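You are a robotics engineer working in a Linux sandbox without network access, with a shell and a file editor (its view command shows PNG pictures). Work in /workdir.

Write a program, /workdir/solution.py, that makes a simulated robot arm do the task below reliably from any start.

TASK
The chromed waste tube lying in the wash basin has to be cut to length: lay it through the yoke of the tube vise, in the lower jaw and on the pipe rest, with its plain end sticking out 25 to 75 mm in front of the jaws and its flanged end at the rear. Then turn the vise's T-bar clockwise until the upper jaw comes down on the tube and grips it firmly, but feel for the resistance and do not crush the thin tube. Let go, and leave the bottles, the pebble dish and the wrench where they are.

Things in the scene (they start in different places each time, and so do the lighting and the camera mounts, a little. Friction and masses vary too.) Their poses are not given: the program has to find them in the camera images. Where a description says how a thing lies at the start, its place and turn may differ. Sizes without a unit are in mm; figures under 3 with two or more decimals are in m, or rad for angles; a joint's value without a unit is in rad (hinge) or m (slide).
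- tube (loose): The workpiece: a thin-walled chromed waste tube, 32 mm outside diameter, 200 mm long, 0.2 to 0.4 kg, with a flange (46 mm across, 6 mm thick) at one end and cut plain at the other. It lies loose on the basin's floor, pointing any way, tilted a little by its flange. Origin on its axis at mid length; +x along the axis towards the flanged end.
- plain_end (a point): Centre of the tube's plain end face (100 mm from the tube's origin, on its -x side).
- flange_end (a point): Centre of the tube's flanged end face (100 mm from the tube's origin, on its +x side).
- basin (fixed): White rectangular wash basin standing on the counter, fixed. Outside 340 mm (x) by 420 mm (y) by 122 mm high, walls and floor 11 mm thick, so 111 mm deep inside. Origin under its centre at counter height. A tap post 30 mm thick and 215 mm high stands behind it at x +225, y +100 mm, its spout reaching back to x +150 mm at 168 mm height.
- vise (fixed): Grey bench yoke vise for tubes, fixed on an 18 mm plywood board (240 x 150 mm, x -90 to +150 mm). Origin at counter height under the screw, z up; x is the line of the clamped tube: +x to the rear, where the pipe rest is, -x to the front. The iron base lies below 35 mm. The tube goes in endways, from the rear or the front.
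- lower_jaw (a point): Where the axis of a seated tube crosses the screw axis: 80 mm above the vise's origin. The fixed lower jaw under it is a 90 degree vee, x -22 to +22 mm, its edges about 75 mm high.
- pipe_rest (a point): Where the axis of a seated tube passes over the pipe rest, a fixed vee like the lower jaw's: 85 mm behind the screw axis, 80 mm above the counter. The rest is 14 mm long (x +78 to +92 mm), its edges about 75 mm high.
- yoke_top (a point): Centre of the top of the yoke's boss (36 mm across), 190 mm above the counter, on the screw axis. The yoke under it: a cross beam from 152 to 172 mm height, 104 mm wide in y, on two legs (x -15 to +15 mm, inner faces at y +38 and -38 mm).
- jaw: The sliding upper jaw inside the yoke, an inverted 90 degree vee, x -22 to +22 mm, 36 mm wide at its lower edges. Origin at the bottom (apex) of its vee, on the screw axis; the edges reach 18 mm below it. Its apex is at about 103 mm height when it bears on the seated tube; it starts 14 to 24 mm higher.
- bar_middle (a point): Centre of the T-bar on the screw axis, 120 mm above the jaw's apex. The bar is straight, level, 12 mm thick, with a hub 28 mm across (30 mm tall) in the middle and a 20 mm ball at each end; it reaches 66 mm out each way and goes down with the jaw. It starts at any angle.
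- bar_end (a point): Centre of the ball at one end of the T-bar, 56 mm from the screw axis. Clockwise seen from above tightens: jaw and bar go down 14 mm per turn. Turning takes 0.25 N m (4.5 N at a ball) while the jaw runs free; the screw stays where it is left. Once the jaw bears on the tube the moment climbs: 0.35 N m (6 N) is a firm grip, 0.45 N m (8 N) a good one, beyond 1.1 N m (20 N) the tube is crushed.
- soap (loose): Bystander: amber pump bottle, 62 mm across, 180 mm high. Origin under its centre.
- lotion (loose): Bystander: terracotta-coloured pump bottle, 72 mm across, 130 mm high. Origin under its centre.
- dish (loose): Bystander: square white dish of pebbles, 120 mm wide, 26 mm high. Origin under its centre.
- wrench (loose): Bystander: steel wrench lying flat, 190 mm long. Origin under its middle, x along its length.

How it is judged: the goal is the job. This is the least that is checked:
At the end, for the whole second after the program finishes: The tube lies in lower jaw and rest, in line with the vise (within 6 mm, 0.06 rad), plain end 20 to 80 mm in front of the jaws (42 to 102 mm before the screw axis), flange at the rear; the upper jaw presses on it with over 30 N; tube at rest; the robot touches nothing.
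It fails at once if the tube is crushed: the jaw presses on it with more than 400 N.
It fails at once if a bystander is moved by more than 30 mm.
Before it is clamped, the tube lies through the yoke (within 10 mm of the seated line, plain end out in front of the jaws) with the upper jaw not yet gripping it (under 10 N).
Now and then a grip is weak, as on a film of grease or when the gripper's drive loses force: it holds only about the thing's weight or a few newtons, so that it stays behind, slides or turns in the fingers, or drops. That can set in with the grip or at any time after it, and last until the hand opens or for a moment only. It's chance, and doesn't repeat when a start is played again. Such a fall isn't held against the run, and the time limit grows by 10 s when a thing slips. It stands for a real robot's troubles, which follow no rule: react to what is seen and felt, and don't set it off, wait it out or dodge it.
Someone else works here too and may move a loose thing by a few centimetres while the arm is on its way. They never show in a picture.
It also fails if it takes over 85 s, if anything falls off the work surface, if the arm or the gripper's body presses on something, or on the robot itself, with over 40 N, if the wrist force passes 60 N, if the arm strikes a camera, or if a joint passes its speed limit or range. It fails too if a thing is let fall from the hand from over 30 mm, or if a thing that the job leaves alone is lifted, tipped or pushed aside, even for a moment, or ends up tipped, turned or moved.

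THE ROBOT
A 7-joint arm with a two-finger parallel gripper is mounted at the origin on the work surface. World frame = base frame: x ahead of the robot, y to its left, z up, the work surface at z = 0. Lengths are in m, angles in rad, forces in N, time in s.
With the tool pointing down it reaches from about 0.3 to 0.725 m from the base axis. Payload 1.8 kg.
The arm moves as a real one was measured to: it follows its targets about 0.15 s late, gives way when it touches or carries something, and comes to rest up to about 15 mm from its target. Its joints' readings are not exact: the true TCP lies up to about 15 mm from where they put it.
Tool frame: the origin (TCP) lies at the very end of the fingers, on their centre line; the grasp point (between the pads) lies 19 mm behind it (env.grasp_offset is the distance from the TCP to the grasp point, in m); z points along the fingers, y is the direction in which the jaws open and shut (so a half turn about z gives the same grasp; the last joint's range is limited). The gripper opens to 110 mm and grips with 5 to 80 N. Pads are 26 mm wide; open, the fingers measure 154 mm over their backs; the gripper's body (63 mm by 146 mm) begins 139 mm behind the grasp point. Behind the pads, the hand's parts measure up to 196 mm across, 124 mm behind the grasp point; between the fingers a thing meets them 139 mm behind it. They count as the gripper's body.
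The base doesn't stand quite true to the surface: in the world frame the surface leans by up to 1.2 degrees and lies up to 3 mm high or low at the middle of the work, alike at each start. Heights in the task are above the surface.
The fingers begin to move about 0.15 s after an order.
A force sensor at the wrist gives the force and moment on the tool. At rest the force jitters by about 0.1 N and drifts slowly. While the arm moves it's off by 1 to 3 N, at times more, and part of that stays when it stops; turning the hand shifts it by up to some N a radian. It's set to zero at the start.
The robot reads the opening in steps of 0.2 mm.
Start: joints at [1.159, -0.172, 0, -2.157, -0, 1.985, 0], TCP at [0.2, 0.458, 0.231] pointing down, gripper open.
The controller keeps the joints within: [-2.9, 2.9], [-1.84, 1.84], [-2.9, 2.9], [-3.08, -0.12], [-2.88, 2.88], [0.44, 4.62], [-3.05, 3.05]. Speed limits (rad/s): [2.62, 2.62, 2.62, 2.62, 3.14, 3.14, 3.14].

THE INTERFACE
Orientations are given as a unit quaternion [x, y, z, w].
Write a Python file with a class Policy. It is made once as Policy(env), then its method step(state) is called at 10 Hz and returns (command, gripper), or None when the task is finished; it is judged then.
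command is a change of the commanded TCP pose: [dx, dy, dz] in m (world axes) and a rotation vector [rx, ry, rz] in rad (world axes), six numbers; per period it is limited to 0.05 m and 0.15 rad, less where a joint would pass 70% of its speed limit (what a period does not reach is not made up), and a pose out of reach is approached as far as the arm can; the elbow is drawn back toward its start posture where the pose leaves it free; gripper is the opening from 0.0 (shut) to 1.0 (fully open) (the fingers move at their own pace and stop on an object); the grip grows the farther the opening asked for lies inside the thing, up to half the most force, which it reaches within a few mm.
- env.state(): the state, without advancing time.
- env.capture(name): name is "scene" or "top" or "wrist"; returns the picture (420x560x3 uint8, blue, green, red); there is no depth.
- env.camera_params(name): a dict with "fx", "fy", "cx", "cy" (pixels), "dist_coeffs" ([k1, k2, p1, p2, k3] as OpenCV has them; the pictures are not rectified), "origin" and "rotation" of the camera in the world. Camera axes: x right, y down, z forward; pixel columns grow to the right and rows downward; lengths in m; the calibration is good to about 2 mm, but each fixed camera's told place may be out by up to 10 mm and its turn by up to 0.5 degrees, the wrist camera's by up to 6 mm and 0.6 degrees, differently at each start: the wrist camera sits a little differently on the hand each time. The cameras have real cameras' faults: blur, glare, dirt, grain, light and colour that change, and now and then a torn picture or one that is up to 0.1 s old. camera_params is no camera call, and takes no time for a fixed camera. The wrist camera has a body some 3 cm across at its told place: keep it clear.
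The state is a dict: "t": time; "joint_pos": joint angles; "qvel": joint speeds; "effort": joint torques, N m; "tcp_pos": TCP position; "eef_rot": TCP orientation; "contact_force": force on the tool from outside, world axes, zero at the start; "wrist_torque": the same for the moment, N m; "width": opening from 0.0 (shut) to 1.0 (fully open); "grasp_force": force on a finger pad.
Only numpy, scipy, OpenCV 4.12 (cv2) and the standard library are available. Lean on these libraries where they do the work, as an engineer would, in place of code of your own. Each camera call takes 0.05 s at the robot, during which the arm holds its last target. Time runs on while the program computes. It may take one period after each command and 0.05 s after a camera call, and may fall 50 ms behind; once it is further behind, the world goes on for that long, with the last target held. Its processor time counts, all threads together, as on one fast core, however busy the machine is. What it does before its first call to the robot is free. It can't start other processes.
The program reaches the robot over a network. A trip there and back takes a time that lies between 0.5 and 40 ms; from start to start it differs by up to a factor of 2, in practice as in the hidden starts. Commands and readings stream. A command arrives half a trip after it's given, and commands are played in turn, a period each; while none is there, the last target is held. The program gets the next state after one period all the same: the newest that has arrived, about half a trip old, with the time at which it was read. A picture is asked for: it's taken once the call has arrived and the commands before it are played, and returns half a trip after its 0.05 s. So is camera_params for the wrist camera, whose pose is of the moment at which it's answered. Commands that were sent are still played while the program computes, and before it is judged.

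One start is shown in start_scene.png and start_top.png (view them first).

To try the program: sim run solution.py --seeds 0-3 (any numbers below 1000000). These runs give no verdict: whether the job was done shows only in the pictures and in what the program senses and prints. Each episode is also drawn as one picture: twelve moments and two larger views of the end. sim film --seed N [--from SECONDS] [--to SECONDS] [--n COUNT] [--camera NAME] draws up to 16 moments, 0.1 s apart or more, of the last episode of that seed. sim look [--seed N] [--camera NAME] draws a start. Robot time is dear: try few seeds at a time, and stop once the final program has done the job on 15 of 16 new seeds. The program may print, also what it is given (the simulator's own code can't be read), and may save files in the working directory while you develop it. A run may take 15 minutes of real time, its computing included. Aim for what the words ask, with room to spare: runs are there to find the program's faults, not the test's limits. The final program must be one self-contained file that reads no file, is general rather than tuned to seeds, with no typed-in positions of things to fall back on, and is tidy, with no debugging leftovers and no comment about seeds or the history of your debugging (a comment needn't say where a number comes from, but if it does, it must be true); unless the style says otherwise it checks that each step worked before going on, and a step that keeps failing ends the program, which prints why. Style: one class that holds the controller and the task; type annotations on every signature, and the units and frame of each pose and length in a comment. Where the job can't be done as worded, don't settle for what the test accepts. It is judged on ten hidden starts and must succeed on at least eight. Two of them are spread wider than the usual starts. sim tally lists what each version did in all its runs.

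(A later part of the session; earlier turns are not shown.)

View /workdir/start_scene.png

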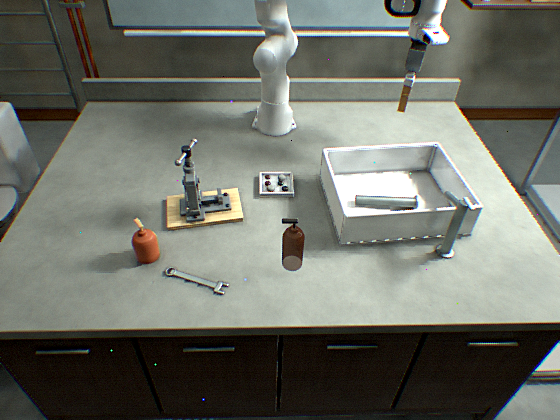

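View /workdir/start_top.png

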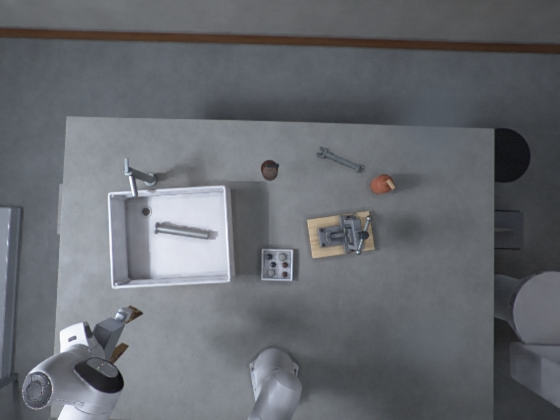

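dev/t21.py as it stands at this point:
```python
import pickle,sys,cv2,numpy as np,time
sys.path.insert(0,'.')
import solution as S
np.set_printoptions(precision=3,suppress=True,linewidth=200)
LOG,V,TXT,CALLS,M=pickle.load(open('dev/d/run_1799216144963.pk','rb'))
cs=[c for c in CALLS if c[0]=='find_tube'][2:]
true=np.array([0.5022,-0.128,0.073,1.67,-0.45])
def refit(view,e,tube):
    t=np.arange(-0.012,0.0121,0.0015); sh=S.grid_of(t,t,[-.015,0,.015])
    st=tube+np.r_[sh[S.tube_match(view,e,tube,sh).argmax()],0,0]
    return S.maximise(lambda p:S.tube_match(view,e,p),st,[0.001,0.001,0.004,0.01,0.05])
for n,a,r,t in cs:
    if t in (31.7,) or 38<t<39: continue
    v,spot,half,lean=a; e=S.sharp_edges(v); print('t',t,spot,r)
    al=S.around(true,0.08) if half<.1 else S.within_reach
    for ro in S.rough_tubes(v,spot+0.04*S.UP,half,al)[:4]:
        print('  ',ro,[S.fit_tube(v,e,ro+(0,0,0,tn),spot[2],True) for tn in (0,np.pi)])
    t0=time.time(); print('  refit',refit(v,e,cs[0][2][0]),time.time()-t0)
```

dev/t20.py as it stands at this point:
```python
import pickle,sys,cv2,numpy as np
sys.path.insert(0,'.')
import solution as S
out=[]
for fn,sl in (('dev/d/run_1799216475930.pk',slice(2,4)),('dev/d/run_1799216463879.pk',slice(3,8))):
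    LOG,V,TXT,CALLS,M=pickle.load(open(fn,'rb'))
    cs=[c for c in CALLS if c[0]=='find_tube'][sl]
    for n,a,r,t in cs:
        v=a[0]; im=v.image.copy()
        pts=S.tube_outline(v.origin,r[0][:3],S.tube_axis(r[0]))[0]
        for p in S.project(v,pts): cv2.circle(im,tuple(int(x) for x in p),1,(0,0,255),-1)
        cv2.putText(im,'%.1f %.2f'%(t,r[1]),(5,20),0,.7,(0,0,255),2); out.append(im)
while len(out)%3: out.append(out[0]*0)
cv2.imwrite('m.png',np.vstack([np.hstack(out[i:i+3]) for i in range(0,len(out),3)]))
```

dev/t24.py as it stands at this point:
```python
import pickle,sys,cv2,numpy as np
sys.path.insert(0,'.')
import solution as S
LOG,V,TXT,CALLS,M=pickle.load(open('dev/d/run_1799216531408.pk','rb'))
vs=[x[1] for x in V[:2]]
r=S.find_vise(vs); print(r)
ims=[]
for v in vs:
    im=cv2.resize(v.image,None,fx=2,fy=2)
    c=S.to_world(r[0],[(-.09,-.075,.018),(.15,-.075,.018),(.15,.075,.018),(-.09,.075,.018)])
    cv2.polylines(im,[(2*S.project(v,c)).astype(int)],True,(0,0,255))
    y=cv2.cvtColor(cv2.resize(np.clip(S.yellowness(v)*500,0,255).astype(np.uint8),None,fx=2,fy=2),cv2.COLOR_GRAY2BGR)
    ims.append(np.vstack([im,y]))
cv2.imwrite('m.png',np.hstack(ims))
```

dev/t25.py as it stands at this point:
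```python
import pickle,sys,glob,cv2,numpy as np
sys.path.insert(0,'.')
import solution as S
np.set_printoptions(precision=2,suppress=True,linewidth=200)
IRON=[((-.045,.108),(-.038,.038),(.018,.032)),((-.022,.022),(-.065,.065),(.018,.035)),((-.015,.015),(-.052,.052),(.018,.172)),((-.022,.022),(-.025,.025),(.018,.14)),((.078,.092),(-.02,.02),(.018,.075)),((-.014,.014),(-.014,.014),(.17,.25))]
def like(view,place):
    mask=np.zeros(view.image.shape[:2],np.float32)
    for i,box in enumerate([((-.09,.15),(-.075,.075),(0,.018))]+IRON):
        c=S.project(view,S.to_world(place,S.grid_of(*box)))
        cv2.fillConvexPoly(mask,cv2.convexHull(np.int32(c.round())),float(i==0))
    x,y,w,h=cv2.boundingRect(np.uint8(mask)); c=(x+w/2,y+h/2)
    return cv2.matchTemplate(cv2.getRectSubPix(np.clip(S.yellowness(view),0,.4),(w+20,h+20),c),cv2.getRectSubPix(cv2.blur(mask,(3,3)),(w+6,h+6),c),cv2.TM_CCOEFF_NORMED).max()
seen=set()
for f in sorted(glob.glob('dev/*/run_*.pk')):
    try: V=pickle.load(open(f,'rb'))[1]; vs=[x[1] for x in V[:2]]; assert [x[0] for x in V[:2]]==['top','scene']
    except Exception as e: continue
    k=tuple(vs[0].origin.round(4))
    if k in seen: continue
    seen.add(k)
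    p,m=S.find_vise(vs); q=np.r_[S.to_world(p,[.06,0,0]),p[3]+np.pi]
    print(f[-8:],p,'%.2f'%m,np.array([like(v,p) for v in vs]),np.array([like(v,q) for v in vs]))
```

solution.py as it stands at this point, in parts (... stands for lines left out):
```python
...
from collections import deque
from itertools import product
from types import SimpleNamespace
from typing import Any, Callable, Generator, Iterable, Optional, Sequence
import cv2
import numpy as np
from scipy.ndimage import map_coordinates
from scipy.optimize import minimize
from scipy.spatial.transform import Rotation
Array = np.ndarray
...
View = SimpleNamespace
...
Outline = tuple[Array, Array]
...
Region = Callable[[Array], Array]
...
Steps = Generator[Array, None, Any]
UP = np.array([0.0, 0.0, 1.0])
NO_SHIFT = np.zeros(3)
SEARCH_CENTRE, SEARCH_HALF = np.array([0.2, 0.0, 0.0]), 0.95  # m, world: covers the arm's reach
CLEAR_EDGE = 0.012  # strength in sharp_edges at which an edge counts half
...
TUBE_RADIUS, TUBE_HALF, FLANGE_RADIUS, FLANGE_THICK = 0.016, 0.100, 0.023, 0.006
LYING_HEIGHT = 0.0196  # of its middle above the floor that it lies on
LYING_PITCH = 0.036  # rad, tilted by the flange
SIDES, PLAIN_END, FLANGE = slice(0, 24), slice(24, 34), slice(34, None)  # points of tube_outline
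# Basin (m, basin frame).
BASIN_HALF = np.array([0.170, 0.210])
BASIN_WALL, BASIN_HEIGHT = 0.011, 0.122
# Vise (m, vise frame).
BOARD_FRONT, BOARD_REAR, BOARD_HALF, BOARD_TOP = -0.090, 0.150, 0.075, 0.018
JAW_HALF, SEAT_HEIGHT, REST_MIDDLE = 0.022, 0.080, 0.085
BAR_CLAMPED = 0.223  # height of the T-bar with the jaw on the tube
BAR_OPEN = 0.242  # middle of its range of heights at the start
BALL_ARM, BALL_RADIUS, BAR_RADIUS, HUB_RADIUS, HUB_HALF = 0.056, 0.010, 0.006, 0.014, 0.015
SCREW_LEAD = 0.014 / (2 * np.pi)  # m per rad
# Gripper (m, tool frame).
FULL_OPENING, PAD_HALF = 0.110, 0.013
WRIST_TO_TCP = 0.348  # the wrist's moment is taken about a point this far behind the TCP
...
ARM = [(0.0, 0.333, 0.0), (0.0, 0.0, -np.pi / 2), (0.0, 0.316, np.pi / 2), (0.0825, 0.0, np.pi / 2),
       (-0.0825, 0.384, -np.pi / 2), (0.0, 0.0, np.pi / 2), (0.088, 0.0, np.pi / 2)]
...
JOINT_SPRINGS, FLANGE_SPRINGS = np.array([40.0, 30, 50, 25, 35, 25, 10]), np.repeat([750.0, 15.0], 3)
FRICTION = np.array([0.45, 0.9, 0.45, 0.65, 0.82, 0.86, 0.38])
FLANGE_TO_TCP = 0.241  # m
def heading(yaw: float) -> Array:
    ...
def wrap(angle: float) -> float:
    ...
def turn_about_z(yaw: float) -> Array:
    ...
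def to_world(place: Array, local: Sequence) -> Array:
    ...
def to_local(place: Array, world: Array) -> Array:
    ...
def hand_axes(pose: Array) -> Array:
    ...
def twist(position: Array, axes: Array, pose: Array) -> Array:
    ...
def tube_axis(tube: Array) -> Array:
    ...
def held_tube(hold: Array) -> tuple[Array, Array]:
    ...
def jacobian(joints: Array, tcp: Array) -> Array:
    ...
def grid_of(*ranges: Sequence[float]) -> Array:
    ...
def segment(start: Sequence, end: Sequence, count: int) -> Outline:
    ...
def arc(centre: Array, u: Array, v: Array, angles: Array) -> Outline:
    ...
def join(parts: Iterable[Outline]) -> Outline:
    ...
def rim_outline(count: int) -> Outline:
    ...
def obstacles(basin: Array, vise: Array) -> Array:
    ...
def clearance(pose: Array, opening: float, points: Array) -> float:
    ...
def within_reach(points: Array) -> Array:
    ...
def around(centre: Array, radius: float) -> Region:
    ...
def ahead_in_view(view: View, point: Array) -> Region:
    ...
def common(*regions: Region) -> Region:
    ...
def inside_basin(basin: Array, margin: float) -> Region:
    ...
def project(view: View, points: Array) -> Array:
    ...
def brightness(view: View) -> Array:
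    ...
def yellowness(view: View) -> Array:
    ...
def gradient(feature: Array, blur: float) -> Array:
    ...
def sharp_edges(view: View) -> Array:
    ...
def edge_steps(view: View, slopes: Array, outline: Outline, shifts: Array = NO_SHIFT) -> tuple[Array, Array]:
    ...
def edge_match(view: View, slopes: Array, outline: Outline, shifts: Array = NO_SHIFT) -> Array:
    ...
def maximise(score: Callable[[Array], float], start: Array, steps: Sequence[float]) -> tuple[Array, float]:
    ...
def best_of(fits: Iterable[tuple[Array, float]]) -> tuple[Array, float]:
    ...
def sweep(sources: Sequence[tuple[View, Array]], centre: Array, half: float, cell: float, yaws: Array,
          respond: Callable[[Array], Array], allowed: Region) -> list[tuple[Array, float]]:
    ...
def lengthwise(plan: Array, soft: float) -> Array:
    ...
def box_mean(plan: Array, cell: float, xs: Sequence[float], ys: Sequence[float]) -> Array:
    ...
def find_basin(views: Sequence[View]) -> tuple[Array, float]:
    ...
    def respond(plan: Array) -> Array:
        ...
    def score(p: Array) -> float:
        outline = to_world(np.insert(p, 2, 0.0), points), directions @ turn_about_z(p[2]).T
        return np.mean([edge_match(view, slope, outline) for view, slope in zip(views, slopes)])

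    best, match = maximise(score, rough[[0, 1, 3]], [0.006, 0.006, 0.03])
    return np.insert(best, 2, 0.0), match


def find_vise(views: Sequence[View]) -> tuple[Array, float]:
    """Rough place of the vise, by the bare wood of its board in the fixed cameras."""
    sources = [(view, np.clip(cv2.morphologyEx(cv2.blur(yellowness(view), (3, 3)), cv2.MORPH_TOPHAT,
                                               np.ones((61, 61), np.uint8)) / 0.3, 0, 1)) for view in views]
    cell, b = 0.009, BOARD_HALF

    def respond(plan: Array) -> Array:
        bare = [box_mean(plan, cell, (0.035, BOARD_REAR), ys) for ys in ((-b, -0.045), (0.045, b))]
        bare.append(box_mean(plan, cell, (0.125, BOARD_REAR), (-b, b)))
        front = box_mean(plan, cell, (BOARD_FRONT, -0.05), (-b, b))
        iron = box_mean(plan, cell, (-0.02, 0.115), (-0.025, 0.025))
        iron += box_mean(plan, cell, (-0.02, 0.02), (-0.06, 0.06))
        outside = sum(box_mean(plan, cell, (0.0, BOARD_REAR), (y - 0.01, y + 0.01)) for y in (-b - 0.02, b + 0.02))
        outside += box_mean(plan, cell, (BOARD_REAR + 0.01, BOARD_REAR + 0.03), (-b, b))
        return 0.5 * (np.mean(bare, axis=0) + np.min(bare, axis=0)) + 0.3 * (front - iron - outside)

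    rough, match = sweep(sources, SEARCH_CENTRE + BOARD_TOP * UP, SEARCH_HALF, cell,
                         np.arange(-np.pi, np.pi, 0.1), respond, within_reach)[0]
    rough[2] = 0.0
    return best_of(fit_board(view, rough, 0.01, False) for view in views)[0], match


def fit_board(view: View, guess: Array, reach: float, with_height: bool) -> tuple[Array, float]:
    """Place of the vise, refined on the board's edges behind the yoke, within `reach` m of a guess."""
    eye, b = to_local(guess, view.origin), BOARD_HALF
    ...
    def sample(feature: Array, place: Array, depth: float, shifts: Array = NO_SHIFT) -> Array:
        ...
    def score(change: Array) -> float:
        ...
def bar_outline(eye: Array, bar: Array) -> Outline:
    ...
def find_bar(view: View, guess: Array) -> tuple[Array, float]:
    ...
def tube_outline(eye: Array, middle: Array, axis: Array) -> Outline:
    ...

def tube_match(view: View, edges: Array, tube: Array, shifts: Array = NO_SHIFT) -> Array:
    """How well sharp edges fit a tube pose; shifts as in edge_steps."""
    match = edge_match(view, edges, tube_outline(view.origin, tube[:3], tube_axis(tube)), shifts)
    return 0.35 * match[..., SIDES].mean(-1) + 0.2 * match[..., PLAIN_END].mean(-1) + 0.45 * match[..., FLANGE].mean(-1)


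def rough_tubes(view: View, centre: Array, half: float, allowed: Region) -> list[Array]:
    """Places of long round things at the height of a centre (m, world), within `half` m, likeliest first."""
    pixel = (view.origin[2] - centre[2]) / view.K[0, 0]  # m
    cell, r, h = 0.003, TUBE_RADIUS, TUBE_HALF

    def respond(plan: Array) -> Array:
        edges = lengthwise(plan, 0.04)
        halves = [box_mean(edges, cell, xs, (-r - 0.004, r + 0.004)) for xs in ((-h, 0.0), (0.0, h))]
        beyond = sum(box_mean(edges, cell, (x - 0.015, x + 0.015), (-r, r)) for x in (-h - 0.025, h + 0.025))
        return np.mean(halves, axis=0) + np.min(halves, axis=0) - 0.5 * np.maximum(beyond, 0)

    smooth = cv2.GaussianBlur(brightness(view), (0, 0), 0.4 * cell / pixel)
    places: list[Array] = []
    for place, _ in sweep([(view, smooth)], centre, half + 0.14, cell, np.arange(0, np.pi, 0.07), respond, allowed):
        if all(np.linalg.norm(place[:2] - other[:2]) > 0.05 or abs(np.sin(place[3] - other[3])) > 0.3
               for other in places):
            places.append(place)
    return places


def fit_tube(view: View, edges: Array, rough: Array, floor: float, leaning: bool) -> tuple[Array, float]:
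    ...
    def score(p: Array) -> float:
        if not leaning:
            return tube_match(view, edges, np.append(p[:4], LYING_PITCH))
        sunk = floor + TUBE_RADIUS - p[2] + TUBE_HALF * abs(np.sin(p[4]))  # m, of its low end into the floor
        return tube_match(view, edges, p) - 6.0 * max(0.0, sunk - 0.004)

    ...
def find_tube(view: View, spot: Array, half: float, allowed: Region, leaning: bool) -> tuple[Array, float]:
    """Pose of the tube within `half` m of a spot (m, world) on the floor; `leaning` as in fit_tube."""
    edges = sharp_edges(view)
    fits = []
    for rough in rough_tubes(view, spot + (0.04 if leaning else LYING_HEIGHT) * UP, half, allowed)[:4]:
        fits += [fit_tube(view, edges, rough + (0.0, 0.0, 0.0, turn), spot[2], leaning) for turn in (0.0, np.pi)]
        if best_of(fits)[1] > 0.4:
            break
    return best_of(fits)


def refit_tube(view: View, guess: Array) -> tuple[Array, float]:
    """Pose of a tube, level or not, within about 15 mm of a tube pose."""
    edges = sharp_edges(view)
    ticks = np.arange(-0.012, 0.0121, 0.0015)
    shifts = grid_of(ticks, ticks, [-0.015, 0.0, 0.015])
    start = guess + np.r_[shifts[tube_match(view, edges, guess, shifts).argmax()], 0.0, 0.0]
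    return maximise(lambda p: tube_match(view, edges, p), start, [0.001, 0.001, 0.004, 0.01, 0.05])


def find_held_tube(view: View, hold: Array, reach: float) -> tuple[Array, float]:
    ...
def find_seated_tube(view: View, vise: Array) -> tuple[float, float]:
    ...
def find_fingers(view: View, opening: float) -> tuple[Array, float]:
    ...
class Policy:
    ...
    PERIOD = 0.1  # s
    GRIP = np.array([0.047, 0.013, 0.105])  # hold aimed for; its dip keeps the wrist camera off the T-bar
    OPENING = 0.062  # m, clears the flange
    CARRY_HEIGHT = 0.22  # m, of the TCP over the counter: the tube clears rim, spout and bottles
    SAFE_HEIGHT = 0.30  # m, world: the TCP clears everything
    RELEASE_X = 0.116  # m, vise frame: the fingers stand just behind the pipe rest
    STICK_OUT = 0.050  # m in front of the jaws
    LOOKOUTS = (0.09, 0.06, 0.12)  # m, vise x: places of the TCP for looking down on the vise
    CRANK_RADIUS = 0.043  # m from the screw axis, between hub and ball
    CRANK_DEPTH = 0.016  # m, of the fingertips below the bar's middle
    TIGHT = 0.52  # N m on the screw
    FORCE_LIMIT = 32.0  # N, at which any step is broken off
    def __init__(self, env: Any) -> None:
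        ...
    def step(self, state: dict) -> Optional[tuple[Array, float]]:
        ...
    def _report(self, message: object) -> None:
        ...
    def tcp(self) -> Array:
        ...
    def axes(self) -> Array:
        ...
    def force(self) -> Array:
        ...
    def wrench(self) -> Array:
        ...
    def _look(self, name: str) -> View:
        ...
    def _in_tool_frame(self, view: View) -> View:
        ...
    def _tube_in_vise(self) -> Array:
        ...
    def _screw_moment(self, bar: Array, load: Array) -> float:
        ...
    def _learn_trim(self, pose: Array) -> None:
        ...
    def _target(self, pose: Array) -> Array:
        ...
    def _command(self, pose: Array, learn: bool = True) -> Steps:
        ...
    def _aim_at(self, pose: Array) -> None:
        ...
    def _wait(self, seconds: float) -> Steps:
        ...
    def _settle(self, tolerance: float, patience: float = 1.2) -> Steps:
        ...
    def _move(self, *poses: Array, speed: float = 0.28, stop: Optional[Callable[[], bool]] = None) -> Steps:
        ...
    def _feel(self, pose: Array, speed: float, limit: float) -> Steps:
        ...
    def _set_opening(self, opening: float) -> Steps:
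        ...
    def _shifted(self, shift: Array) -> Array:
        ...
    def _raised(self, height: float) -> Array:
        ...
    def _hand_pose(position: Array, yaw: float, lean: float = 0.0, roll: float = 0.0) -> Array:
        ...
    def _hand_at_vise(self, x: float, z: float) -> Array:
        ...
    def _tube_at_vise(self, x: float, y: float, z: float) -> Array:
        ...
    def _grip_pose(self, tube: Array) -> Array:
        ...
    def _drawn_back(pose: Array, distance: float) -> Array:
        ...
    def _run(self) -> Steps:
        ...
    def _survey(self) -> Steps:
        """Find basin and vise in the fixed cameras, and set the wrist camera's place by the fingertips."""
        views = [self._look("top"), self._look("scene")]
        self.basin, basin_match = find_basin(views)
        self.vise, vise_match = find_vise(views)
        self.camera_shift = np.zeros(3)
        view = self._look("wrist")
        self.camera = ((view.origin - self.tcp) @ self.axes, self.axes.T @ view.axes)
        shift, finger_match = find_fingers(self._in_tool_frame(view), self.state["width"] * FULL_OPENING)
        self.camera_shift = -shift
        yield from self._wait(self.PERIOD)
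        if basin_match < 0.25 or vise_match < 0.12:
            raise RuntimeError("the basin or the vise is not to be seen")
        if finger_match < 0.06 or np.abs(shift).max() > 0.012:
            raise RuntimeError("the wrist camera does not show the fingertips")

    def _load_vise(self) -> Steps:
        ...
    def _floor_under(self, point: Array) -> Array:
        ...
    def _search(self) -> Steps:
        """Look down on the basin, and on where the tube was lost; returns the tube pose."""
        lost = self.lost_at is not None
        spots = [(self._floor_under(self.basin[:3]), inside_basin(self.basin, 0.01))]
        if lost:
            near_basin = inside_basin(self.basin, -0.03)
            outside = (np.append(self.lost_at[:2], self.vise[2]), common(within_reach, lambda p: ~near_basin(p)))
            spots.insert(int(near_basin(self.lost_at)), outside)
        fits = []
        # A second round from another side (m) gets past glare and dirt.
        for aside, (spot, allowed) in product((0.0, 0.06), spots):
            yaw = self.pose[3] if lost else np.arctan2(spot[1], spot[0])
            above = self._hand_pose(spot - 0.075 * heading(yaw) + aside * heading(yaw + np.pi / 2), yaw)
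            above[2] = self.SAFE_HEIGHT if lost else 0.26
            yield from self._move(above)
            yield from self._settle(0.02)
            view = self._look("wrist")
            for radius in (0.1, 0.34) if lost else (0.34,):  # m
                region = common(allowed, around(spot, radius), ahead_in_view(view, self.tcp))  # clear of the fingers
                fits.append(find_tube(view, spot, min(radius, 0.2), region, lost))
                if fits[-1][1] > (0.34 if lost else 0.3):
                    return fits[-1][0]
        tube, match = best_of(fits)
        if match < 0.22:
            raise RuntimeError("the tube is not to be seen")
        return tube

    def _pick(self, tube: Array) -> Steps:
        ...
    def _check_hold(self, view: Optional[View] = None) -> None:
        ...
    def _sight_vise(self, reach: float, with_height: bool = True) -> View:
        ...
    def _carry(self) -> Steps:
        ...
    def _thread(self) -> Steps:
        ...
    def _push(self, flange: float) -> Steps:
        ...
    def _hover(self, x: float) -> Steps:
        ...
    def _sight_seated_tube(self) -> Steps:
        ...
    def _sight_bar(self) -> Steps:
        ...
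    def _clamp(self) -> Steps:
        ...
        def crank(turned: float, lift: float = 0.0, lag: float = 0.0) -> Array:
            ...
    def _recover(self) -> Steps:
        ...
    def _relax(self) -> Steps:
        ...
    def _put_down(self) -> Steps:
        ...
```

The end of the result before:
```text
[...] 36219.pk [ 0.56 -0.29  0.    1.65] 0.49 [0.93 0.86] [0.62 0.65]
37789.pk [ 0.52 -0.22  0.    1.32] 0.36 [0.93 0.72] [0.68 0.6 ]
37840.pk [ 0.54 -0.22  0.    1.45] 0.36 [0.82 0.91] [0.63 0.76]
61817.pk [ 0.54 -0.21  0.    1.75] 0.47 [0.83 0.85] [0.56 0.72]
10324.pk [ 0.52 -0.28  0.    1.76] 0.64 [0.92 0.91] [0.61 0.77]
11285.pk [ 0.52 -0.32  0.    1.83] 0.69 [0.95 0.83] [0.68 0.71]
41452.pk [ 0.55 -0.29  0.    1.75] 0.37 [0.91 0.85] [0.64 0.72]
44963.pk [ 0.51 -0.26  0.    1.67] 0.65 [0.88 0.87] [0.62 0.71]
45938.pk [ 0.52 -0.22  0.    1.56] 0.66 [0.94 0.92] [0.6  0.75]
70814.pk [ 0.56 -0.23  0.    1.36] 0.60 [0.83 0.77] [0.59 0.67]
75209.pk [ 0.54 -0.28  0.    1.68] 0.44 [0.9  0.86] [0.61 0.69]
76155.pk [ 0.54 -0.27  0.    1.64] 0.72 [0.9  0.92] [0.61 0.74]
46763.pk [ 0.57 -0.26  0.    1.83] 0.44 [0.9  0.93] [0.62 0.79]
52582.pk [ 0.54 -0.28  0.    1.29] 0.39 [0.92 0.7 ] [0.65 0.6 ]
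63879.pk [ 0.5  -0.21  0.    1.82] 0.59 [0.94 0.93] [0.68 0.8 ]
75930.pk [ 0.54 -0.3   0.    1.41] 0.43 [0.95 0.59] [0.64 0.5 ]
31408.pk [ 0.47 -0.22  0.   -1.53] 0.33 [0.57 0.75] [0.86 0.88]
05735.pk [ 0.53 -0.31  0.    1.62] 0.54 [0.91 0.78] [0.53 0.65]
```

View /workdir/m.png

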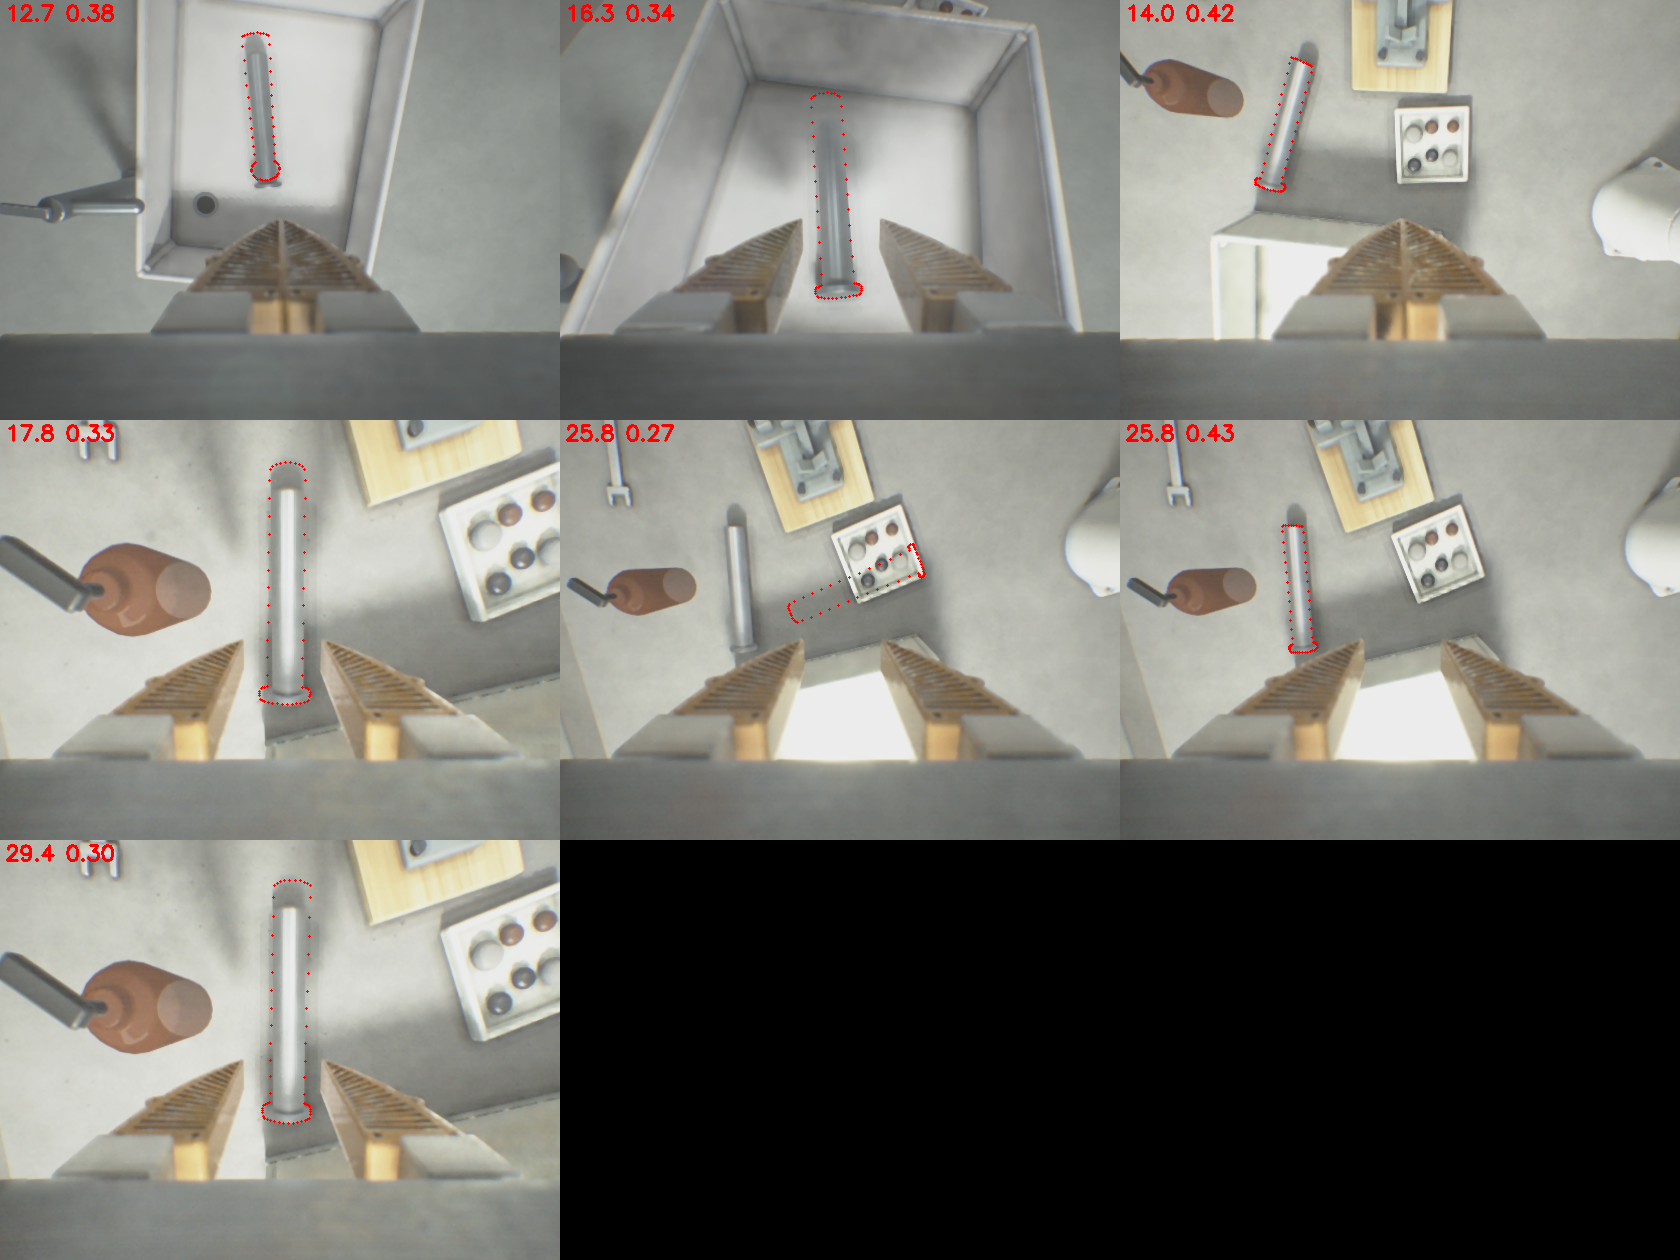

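```bash
cd /workdir && python3 - <<'E'
s=open('solution.py').read()
def rep(a,b):
    global s
    assert s.count(a)==1,a
    s=s.replace(a,b)
rep('''BAR_CLAMPED = 0.223''','''# Spans in x, y and z of the iron: base, foot of the yoke, yoke, jaws, pipe rest, screw.
IRON = [((-0.045, 0.108), (-0.038, 0.038), (0.018, 0.032)), ((-0.022, 0.022), (-0.065, 0.065), (0.018, 0.035)),
        ((-0.015, 0.015), (-0.052, 0.052), (0.018, 0.172)), ((-0.022, 0.022), (-0.025, 0.025), (0.018, 0.140)),
        ((0.078, 0.092), (-0.020, 0.020), (0.018, 0.075)), ((-0.014, 0.014), (-0.014, 0.014), (0.170, 0.250))]
BAR_CLAMPED = 0.223''')
rep('''def find_vise(''','''def wood_likeness(view: View, vise: Array) -> float:
    """Correlation of the wood in a view with what the iron leaves in sight of the board, near a place."""
    wood = np.zeros(view.image.shape[:2], np.float32)
    board = ((BOARD_FRONT, BOARD_REAR), (-BOARD_HALF, BOARD_HALF), (0.0, BOARD_TOP))
    for box in [board] + IRON:
        corners = project(view, to_world(vise, grid_of(*box)))
        cv2.fillConvexPoly(wood, cv2.convexHull(np.int32(corners.round())), float(box is board))
    x, y, width, height = cv2.boundingRect(np.uint8(wood))
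    seen, expected = (cv2.getRectSubPix(image, (width + margin, height + margin), (x + width / 2, y + height / 2))
                      for image, margin in ((np.clip(yellowness(view), 0, 0.4), 20), (cv2.blur(wood, (3, 3)), 6)))
    return cv2.matchTemplate(seen, expected, cv2.TM_CCOEFF_NORMED).max()


def find_vise(''')
rep('''    rough, match = sweep(sources, SEARCH_CENTRE + BOARD_TOP * UP, SEARCH_HALF, cell,
                         np.arange(-np.pi, np.pi, 0.1), respond, within_reach)[0]
    rough[2] = 0.0
''','''    found = sweep(sources, SEARCH_CENTRE + BOARD_TOP * UP, SEARCH_HALF, cell, np.arange(-np.pi, np.pi, 0.1), respond,
                  within_reach)
    # The board looks much the same from either end: the iron in front of it tells which way it faces.
    places = [place * (1, 1, 0, 1) for place, _ in found[:4]]
    places += [np.append(to_world(place, [BOARD_FRONT + BOARD_REAR, 0.0, 0.0]), wrap(place[3] + np.pi))
               for place in places]
    rough, match = best_of((place, np.mean([wood_likeness(view, place) for view in views])) for place in places)
''')
rep('vise_match < 0.12','vise_match < 0.4')
rep('''        sunk = floor + TUBE_RADIUS - p[2] + TUBE_HALF * abs(np.sin(p[4]))  # m, of its low end into the floor
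        return tube_match(view, edges, p) - 6.0 * max(0.0, sunk - 0.004)
''','''        return tube_match(view, edges, p) - unlikeliness(p, floor)
''')
rep('''def rough_tubes(''','''def unlikeliness(tube: Array, floor: float) -> float:
    """What to take off the match of a tube pose for leaning, and for not resting on a floor at a height (m, world)."""
    gap = tube[2] - TUBE_HALF * abs(np.sin(tube[4])) - LYING_HEIGHT - floor
    return 6.0 * max(0.0, abs(gap) - 0.007) + 0.05 * min(1.0, abs(tube[4] - LYING_PITCH) / 0.2)


def rough_tubes(''')
rep('''        fits += [fit_tube(view, edges, rough + (0.0, 0.0, 0.0, turn), spot[2], leaning) for turn in (0.0, np.pi)]
''','''        fits += [fit_tube(view, edges, rough + (0.0, 0.0, 0.0, turn), spot[2], leaning) for turn in (0.0, np.pi)]
''')
rep('''def refit_tube(view: View, guess: Array) -> tuple[Array, float]:
    """Pose of a tube, level or not, within about 15 mm of a tube pose."""''','''def refit_tube(view: View, guess: Array, floor: float) -> tuple[Array, float]:
    """Pose of a tube, level or not, near a tube pose, on a floor at a height (m, world)."""''')
rep('''    shifts = grid_of(ticks, ticks, [-0.015, 0.0, 0.015])
    start = guess''','''    shifts = grid_of(ticks, ticks, [-0.006, 0.0, 0.006])
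    start = guess''')
rep('''    return maximise(lambda p: tube_match(view, edges, p), start, [0.001, 0.001, 0.004, 0.01, 0.05])''',
'''    return maximise(lambda p: tube_match(view, edges, p) - unlikeliness(p, floor), start,
                    [0.001, 0.001, 0.004, 0.01, 0.05])''')
rep('''            view = self._look("wrist")
            fits = [find_tube(view, self._floor_under(tube[:3]), 0.07, around(tube, 0.08), lost)]
            tube, match = best_of(fits + [refit_tube(view, tube)] if lost else fits)
''','''            view, spot = self._look("wrist"), self._floor_under(tube[:3])
            fits = [find_tube(view, spot, 0.07, around(tube, 0.08), lost)]
            tube, match = best_of(fits + [refit_tube(view, tube, spot[2])] if lost else fits)
''')
open('solution.py','w').write(s)
E
sed -i 's/    p,m=S.find_vise(vs); q.*/    t0=time.process_time(); p,m=S.find_vise(vs); dt=time.process_time()-t0; q=V[-1][4]/; s/    print(f\[-8:\].*/    print(f[-8:],"%.2f %.2fs"%(m,dt),(p-q)*1000)/; s/^import pickle,/import time,pickle,/' dev/t25.py; python3 dev/t25.py
cat > dev/t26.py <<'E'
import pickle,sys,cv2,numpy as np,time
sys.path.insert(0,'.')
import solution as S
np.set_printoptions(precision=3,suppress=True,linewidth=200)
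f=lambda r:'%s %.2f'%r
for fn,dz in (('1799216144963',.012),('1799216475930',0),('1799216463879',0),('1799216531408',0)):
    LOG,V,TXT,CALLS,M=pickle.load(open('dev/d/run_%s.pk'%fn,'rb')); print(fn); prev=None
    for n,a,r,t in [c for c in CALLS if c[0]=='find_tube'][2:14]:
        v,spot,half,lean=a; spot=spot+[0,0,dz]
        st=[x[2] for x in V if x[1] is v][0]
        reg=S.common(S.within_reach,S.around(spot,{.07:.08,.1:.1,.2:.34}[half] if not dz or half<.1 else .1))
        if half>.07: reg=S.common(reg,S.ahead_in_view(v,np.array(st['tcp_pos'])))
        t0=time.time();n=S.find_tube(v,spot,half,reg,True);dt=time.time()-t0
        print('%.1f'%t,half,'old',f(r),'new',f(n),'%.1fs flat'%dt,f(S.find_tube(v,spot,half,reg,False)),'refit '+f(S.refit_tube(v,prev,spot[2])) if half==.07 else '')
        if half>.07: prev=n[0]
E
python3 dev/t26.py
```

```text
79497.pk 0.90 0.45s [ 1.28 -0.02  0.    5.52]
79538.pk 0.91 0.45s [1.63 0.   0.   9.72]
79553.pk 0.78 0.46s [0.5  1.45 0.   0.28]
79588.pk 0.86 0.43s [ 3.67 -0.16  0.   13.48]
90026.pk 0.89 0.45s [ 1.46 -0.26  0.    7.33]
90122.pk 0.90 0.44s [ 0.55 -0.23  0.   -3.52]
90750.pk 0.89 0.44s [0.78 0.63 0.   0.6 ]
90872.pk 0.77 0.46s [0.72 0.57 0.   5.35]
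00658.pk 0.76 0.43s [1.19 0.55 0.   9.81]
00804.pk 0.88 0.42s [ 1.17 -0.1   0.    5.34]
01453.pk 0.89 0.43s [ 0.29 -1.06  0.   -1.7 ]
01995.pk 0.84 0.44s [1.6  0.49 0.   2.19]
98684.pk 0.87 0.44s [-15.36  14.55 -12.21   9.93]
08013.pk 0.89 0.41s [ -3.4   21.31 -13.83  32.04]
17515.pk 0.81 0.44s [ -8.11   9.44 -11.22  24.91]
43121.pk 0.90 0.42s [-8.47 42.01 27.26 40.97]
62340.pk 0.91 0.44s [ -9.19   9.38 -11.63  48.23]
64283.pk 0.86 0.43s [ 10.8   10.73 -11.9   20.86]
65040.pk 0.88 0.44s [-19.05   3.38  -9.39  60.5 ]
93012.pk 0.90 0.40s [ -3.34  15.03 -12.54  20.5 ]
00878.pk 0.83 0.43s [-10.59  -0.05 -16.51  26.45]
01682.pk 0.91 0.38s [ -9.05   1.77 -13.2   21.62]
04939.pk 0.86 0.40s [ -8.3   20.37 -10.14  11.21]
28790.pk 0.87 0.38s [  3.77  10.75 -12.25  46.97]
36219.pk 0.88 0.40s [  3.1   14.92 -11.99  33.14]
37789.pk 0.82 0.39s [-20.57  -0.54 -10.82  15.84]
37840.pk 0.87 0.42s [  2.65   7.67 -10.25   1.41]
61817.pk 0.84 0.41s [-11.1    6.98 -10.28  29.58]
10324.pk 0.92 0.43s [ -4.93  16.84 -10.7   28.2 ]
11285.pk 0.88 0.40s [ 15.65   3.92 -12.22  20.07]
41452.pk 0.88 0.40s [  6.87   1.05 -10.38  37.41]
44963.pk 0.88 0.41s [ -9.6    6.15 -10.57  -0.21]
45938.pk 0.92 0.41s [ -6.01   9.62 -14.06  -0.25]
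70814.pk 0.80 0.41s [ 3.94 -2.36 -6.97 30.5 ]
75209.pk 0.88 0.42s [ -5.94  -0.22 -10.48  30.08]
76155.pk 0.91 0.41s [-9.16  8.37 -8.54 15.91]
46763.pk 0.91 0.43s [-10.48  10.36  -9.48  21.37]
52582.pk 0.82 0.45s [-0.05 12.66 -8.1  26.54]
63879.pk 0.93 0.43s [ 0.47 15.3  -6.26 42.83]
75930.pk 0.76 0.41s [-17.62   1.63  -8.82  51.28]
31408.pk 0.88 0.42s [  18.51  -62.68   -8.58 3134.76]
05735.pk 0.83 0.43s [ 0.7  -1.51 -9.49 24.09]
1799216144963
19.9 0.2 old [ 0.502 -0.13   0.076  1.669 -0.458] 0.40 new [ 0.497 -0.129  0.044  1.691  0.05 ] 0.33 0.9s flat [ 0.499 -0.134  0.015  1.65   0.036] 0.38 
23.0 0.07 old [ 0.545 -0.219  0.003 -1.549  0.092] 0.25 new [ 0.506 -0.129  0.065 -1.46   0.266] 0.29 0.8s flat [ 0.533 -0.221  0.002  1.512  0.036] 0.25 refit [ 0.498 -0.124  0.042  1.69   0.036] 0.16
28.0 0.2 old [ 0.405  0.103  0.026 -1.162  0.056] 0.28 new [ 0.5   -0.139  0.032  1.646 -0.074] 0.37 0.9s flat [ 0.499 -0.135  0.014  1.639  0.036] 0.37 
31.7 0.2 old [0.366 0.561 0.022 2.129 0.096] 0.27 new [0.454 0.477 0.053 0.263 0.036] 0.16 0.6s flat [ 0.512  0.477  0.045 -0.135  0.036] 0.19 
35.1 0.2 old [ 0.493 -0.132  0.028  1.605 -0.249] 0.35 new [ 0.493 -0.13   0.041  1.598  0.096] 0.28 0.8s flat [ 0.492 -0.134  0.018  1.572  0.036] 0.30 
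38.9 0.2 old [0.478 0.453 0.08  3.068 0.281] 0.23 new [ 0.613  0.364  0.054 -1.44   0.058] 0.14 0.8s flat [ 0.611  0.373  0.011 -1.506  0.036] 0.16 
43.1 0.07 old [ 0.503 -0.122  0.07   1.673 -0.447] 0.33 new [ 0.504 -0.121  0.072  1.681 -0.484] 0.26 0.9s flat [ 0.53  -0.127  0.031 -1.274  0.036] 0.22 refit [ 0.601  0.353  0.04  -1.442  0.036] -0.00
1799216475930
12.7 0.1 old [ 0.503  0.315  0.096  1.786 -0.624] 0.38 new [0.505 0.322 0.037 1.84  0.036] 0.43 0.5s flat [0.505 0.322 0.038 1.838 0.036] 0.43 
16.3 0.07 old [ 0.505  0.329  0.064  1.863 -0.28 ] 0.34 new [ 0.505  0.329  0.066  1.857 -0.261] 0.29 0.9s flat [0.505 0.326 0.037 1.852 0.036] 0.37 refit [0.504 0.326 0.036 1.851 0.035] 0.37
37.8 0.07 old [0.473 0.354 0.04  1.402 0.038] 0.37 new [0.473 0.354 0.04  1.4   0.036] 0.37 1.0s flat [0.473 0.354 0.04  1.402 0.036] 0.37 refit [0.518 0.326 0.045 1.856 0.036] 0.04
1799216463879
14.0 0.1 old [ 0.461 -0.067  0.088  2.976  0.596] 0.25 new [ 0.432  0.032  0.063 -2.851  0.161] 0.24 0.8s flat [ 0.458  0.03   0.054 -1.328  0.036] 0.29 
14.0 0.2 old [0.627 0.018 0.033 1.471 0.004] 0.42 new [0.627 0.018 0.033 1.472 0.006] 0.41 0.5s flat [0.627 0.018 0.032 1.481 0.036] 0.42 
17.8 0.07 old [0.626 0.018 0.056 1.457 0.093] 0.33 new [0.626 0.022 0.048 1.469 0.039] 0.32 0.9s flat [0.626 0.03  0.028 1.48  0.036] 0.37 refit [0.626 0.031 0.028 1.48  0.   ] 0.32
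25.8 0.1 old [ 0.438  0.033  0.087 -2.841  0.175] 0.27 new [ 0.43   0.036  0.046 -2.878  0.035] 0.23 0.8s flat [0.459 0.031 0.054 1.845 0.036] 0.29 
25.8 0.2 old [0.628 0.02  0.033 1.474 0.009] 0.43 new [0.628 0.02  0.034 1.475 0.009] 0.42 0.4s flat [0.628 0.02  0.032 1.483 0.036] 0.43 
29.4 0.07 old [0.625 0.021 0.056 1.452 0.002] 0.30 new [0.625 0.022 0.049 1.461 0.036] 0.31 0.9s flat [0.625 0.03  0.027 1.476 0.036] 0.41 refit [0.625 0.031 0.028 1.477 0.001] 0.36
1799216531408
15.9 0.1 old [ 0.519 -0.231  0.04  -1.535 -0.144] 0.33 new [ 0.533 -0.229  0.029 -1.656  0.035] 0.29 0.8s flat [ 0.54  -0.228  0.017 -1.601  0.036] 0.30 
15.9 0.2 old [ 0.522 -0.064  0.054 -0.094 -0.341] 0.15 new [0.543 0.136 0.036 0.656 0.036] 0.06 0.8s flat [ 0.54  -0.228  0.017 -1.601  0.036] 0.30 
20.3 0.1 old [ 0.46   0.424  0.089 -0.242  0.614] 0.17 new [ 0.46   0.423  0.089 -0.232  0.609] 0.12 0.5s flat [ 0.414  0.435  0.036 -3.133  0.036] 0.19 
20.3 0.2 old [ 0.46   0.424  0.089 -0.242  0.614] 0.17 new [ 0.28   0.339  0.036 -1.587  0.036] 0.17 0.8s flat [ 0.527  0.065  0.072 -3.126  0.036] 0.27 
24.2 0.1 old [ 0.395 -0.195  0.044 -1.643 -0.061] 0.33 new [ 0.394 -0.195  0.039 -1.63   0.036] 0.31 0.7s flat [ 0.538 -0.229  0.001 -1.634  0.036] 0.27 
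24.2 0.2 old [ 0.717 -0.193  0.12  -2.245  0.652] 0.13 new [ 0.541  0.143  0.023 -2.501  0.002] 0.09 0.8s flat [ 0.43  -0.233  0.058 -1.526  0.036] 0.32 
28.9 0.1 old [ 0.421  0.433  0.084 -3.096  0.053] 0.24 new [ 0.414  0.431  0.052 -3.122  0.058] 0.18 0.8s flat [0.462 0.438 0.058 3.144 0.036] 0.14 
28.9 0.2 old [ 0.421  0.433  0.084 -3.096  0.053] 0.24 new [ 0.414  0.431  0.052 -3.122  0.058] 0.18 0.9s flat [ 0.385  0.531  0.07  -3.061  0.036] 0.22 
35.2 0.07 old [ 0.417 -0.25   0.058 -1.554  0.015] 0.34 new [ 0.417 -0.248  0.059 -1.562  0.096] 0.23 0.9s flat [ 0.417 -0.253  0.059  1.596  0.036] 0.34 refit [ 0.402  0.42   0.038 -3.119  0.036] -0.00
41.0 0.1 old [ 0.533 -0.23   0.034 -1.63  -0.139] 0.33 new [ 0.525 -0.264  0.024 -1.47   0.023] 0.29 0.7s flat [ 0.503 -0.266  0.014 -1.535  0.036] 0.32 
41.0 0.2 old [ 0.405  0.002  0.075 -1.554  0.118] 0.24 new [ 0.389  0.013  0.033 -1.523  0.036] 0.25 0.7s flat [ 0.384  0.018  0.006 -1.52   0.036] 0.24 
45.6 0.1 old [ 0.434  0.426  0.1   -3.036  0.431] 0.24 new [0.51  0.438 0.046 0.087 0.136] 0.19 0.6s flat [ 0.414  0.436  0.035 -3.031  0.036] 0.16
```

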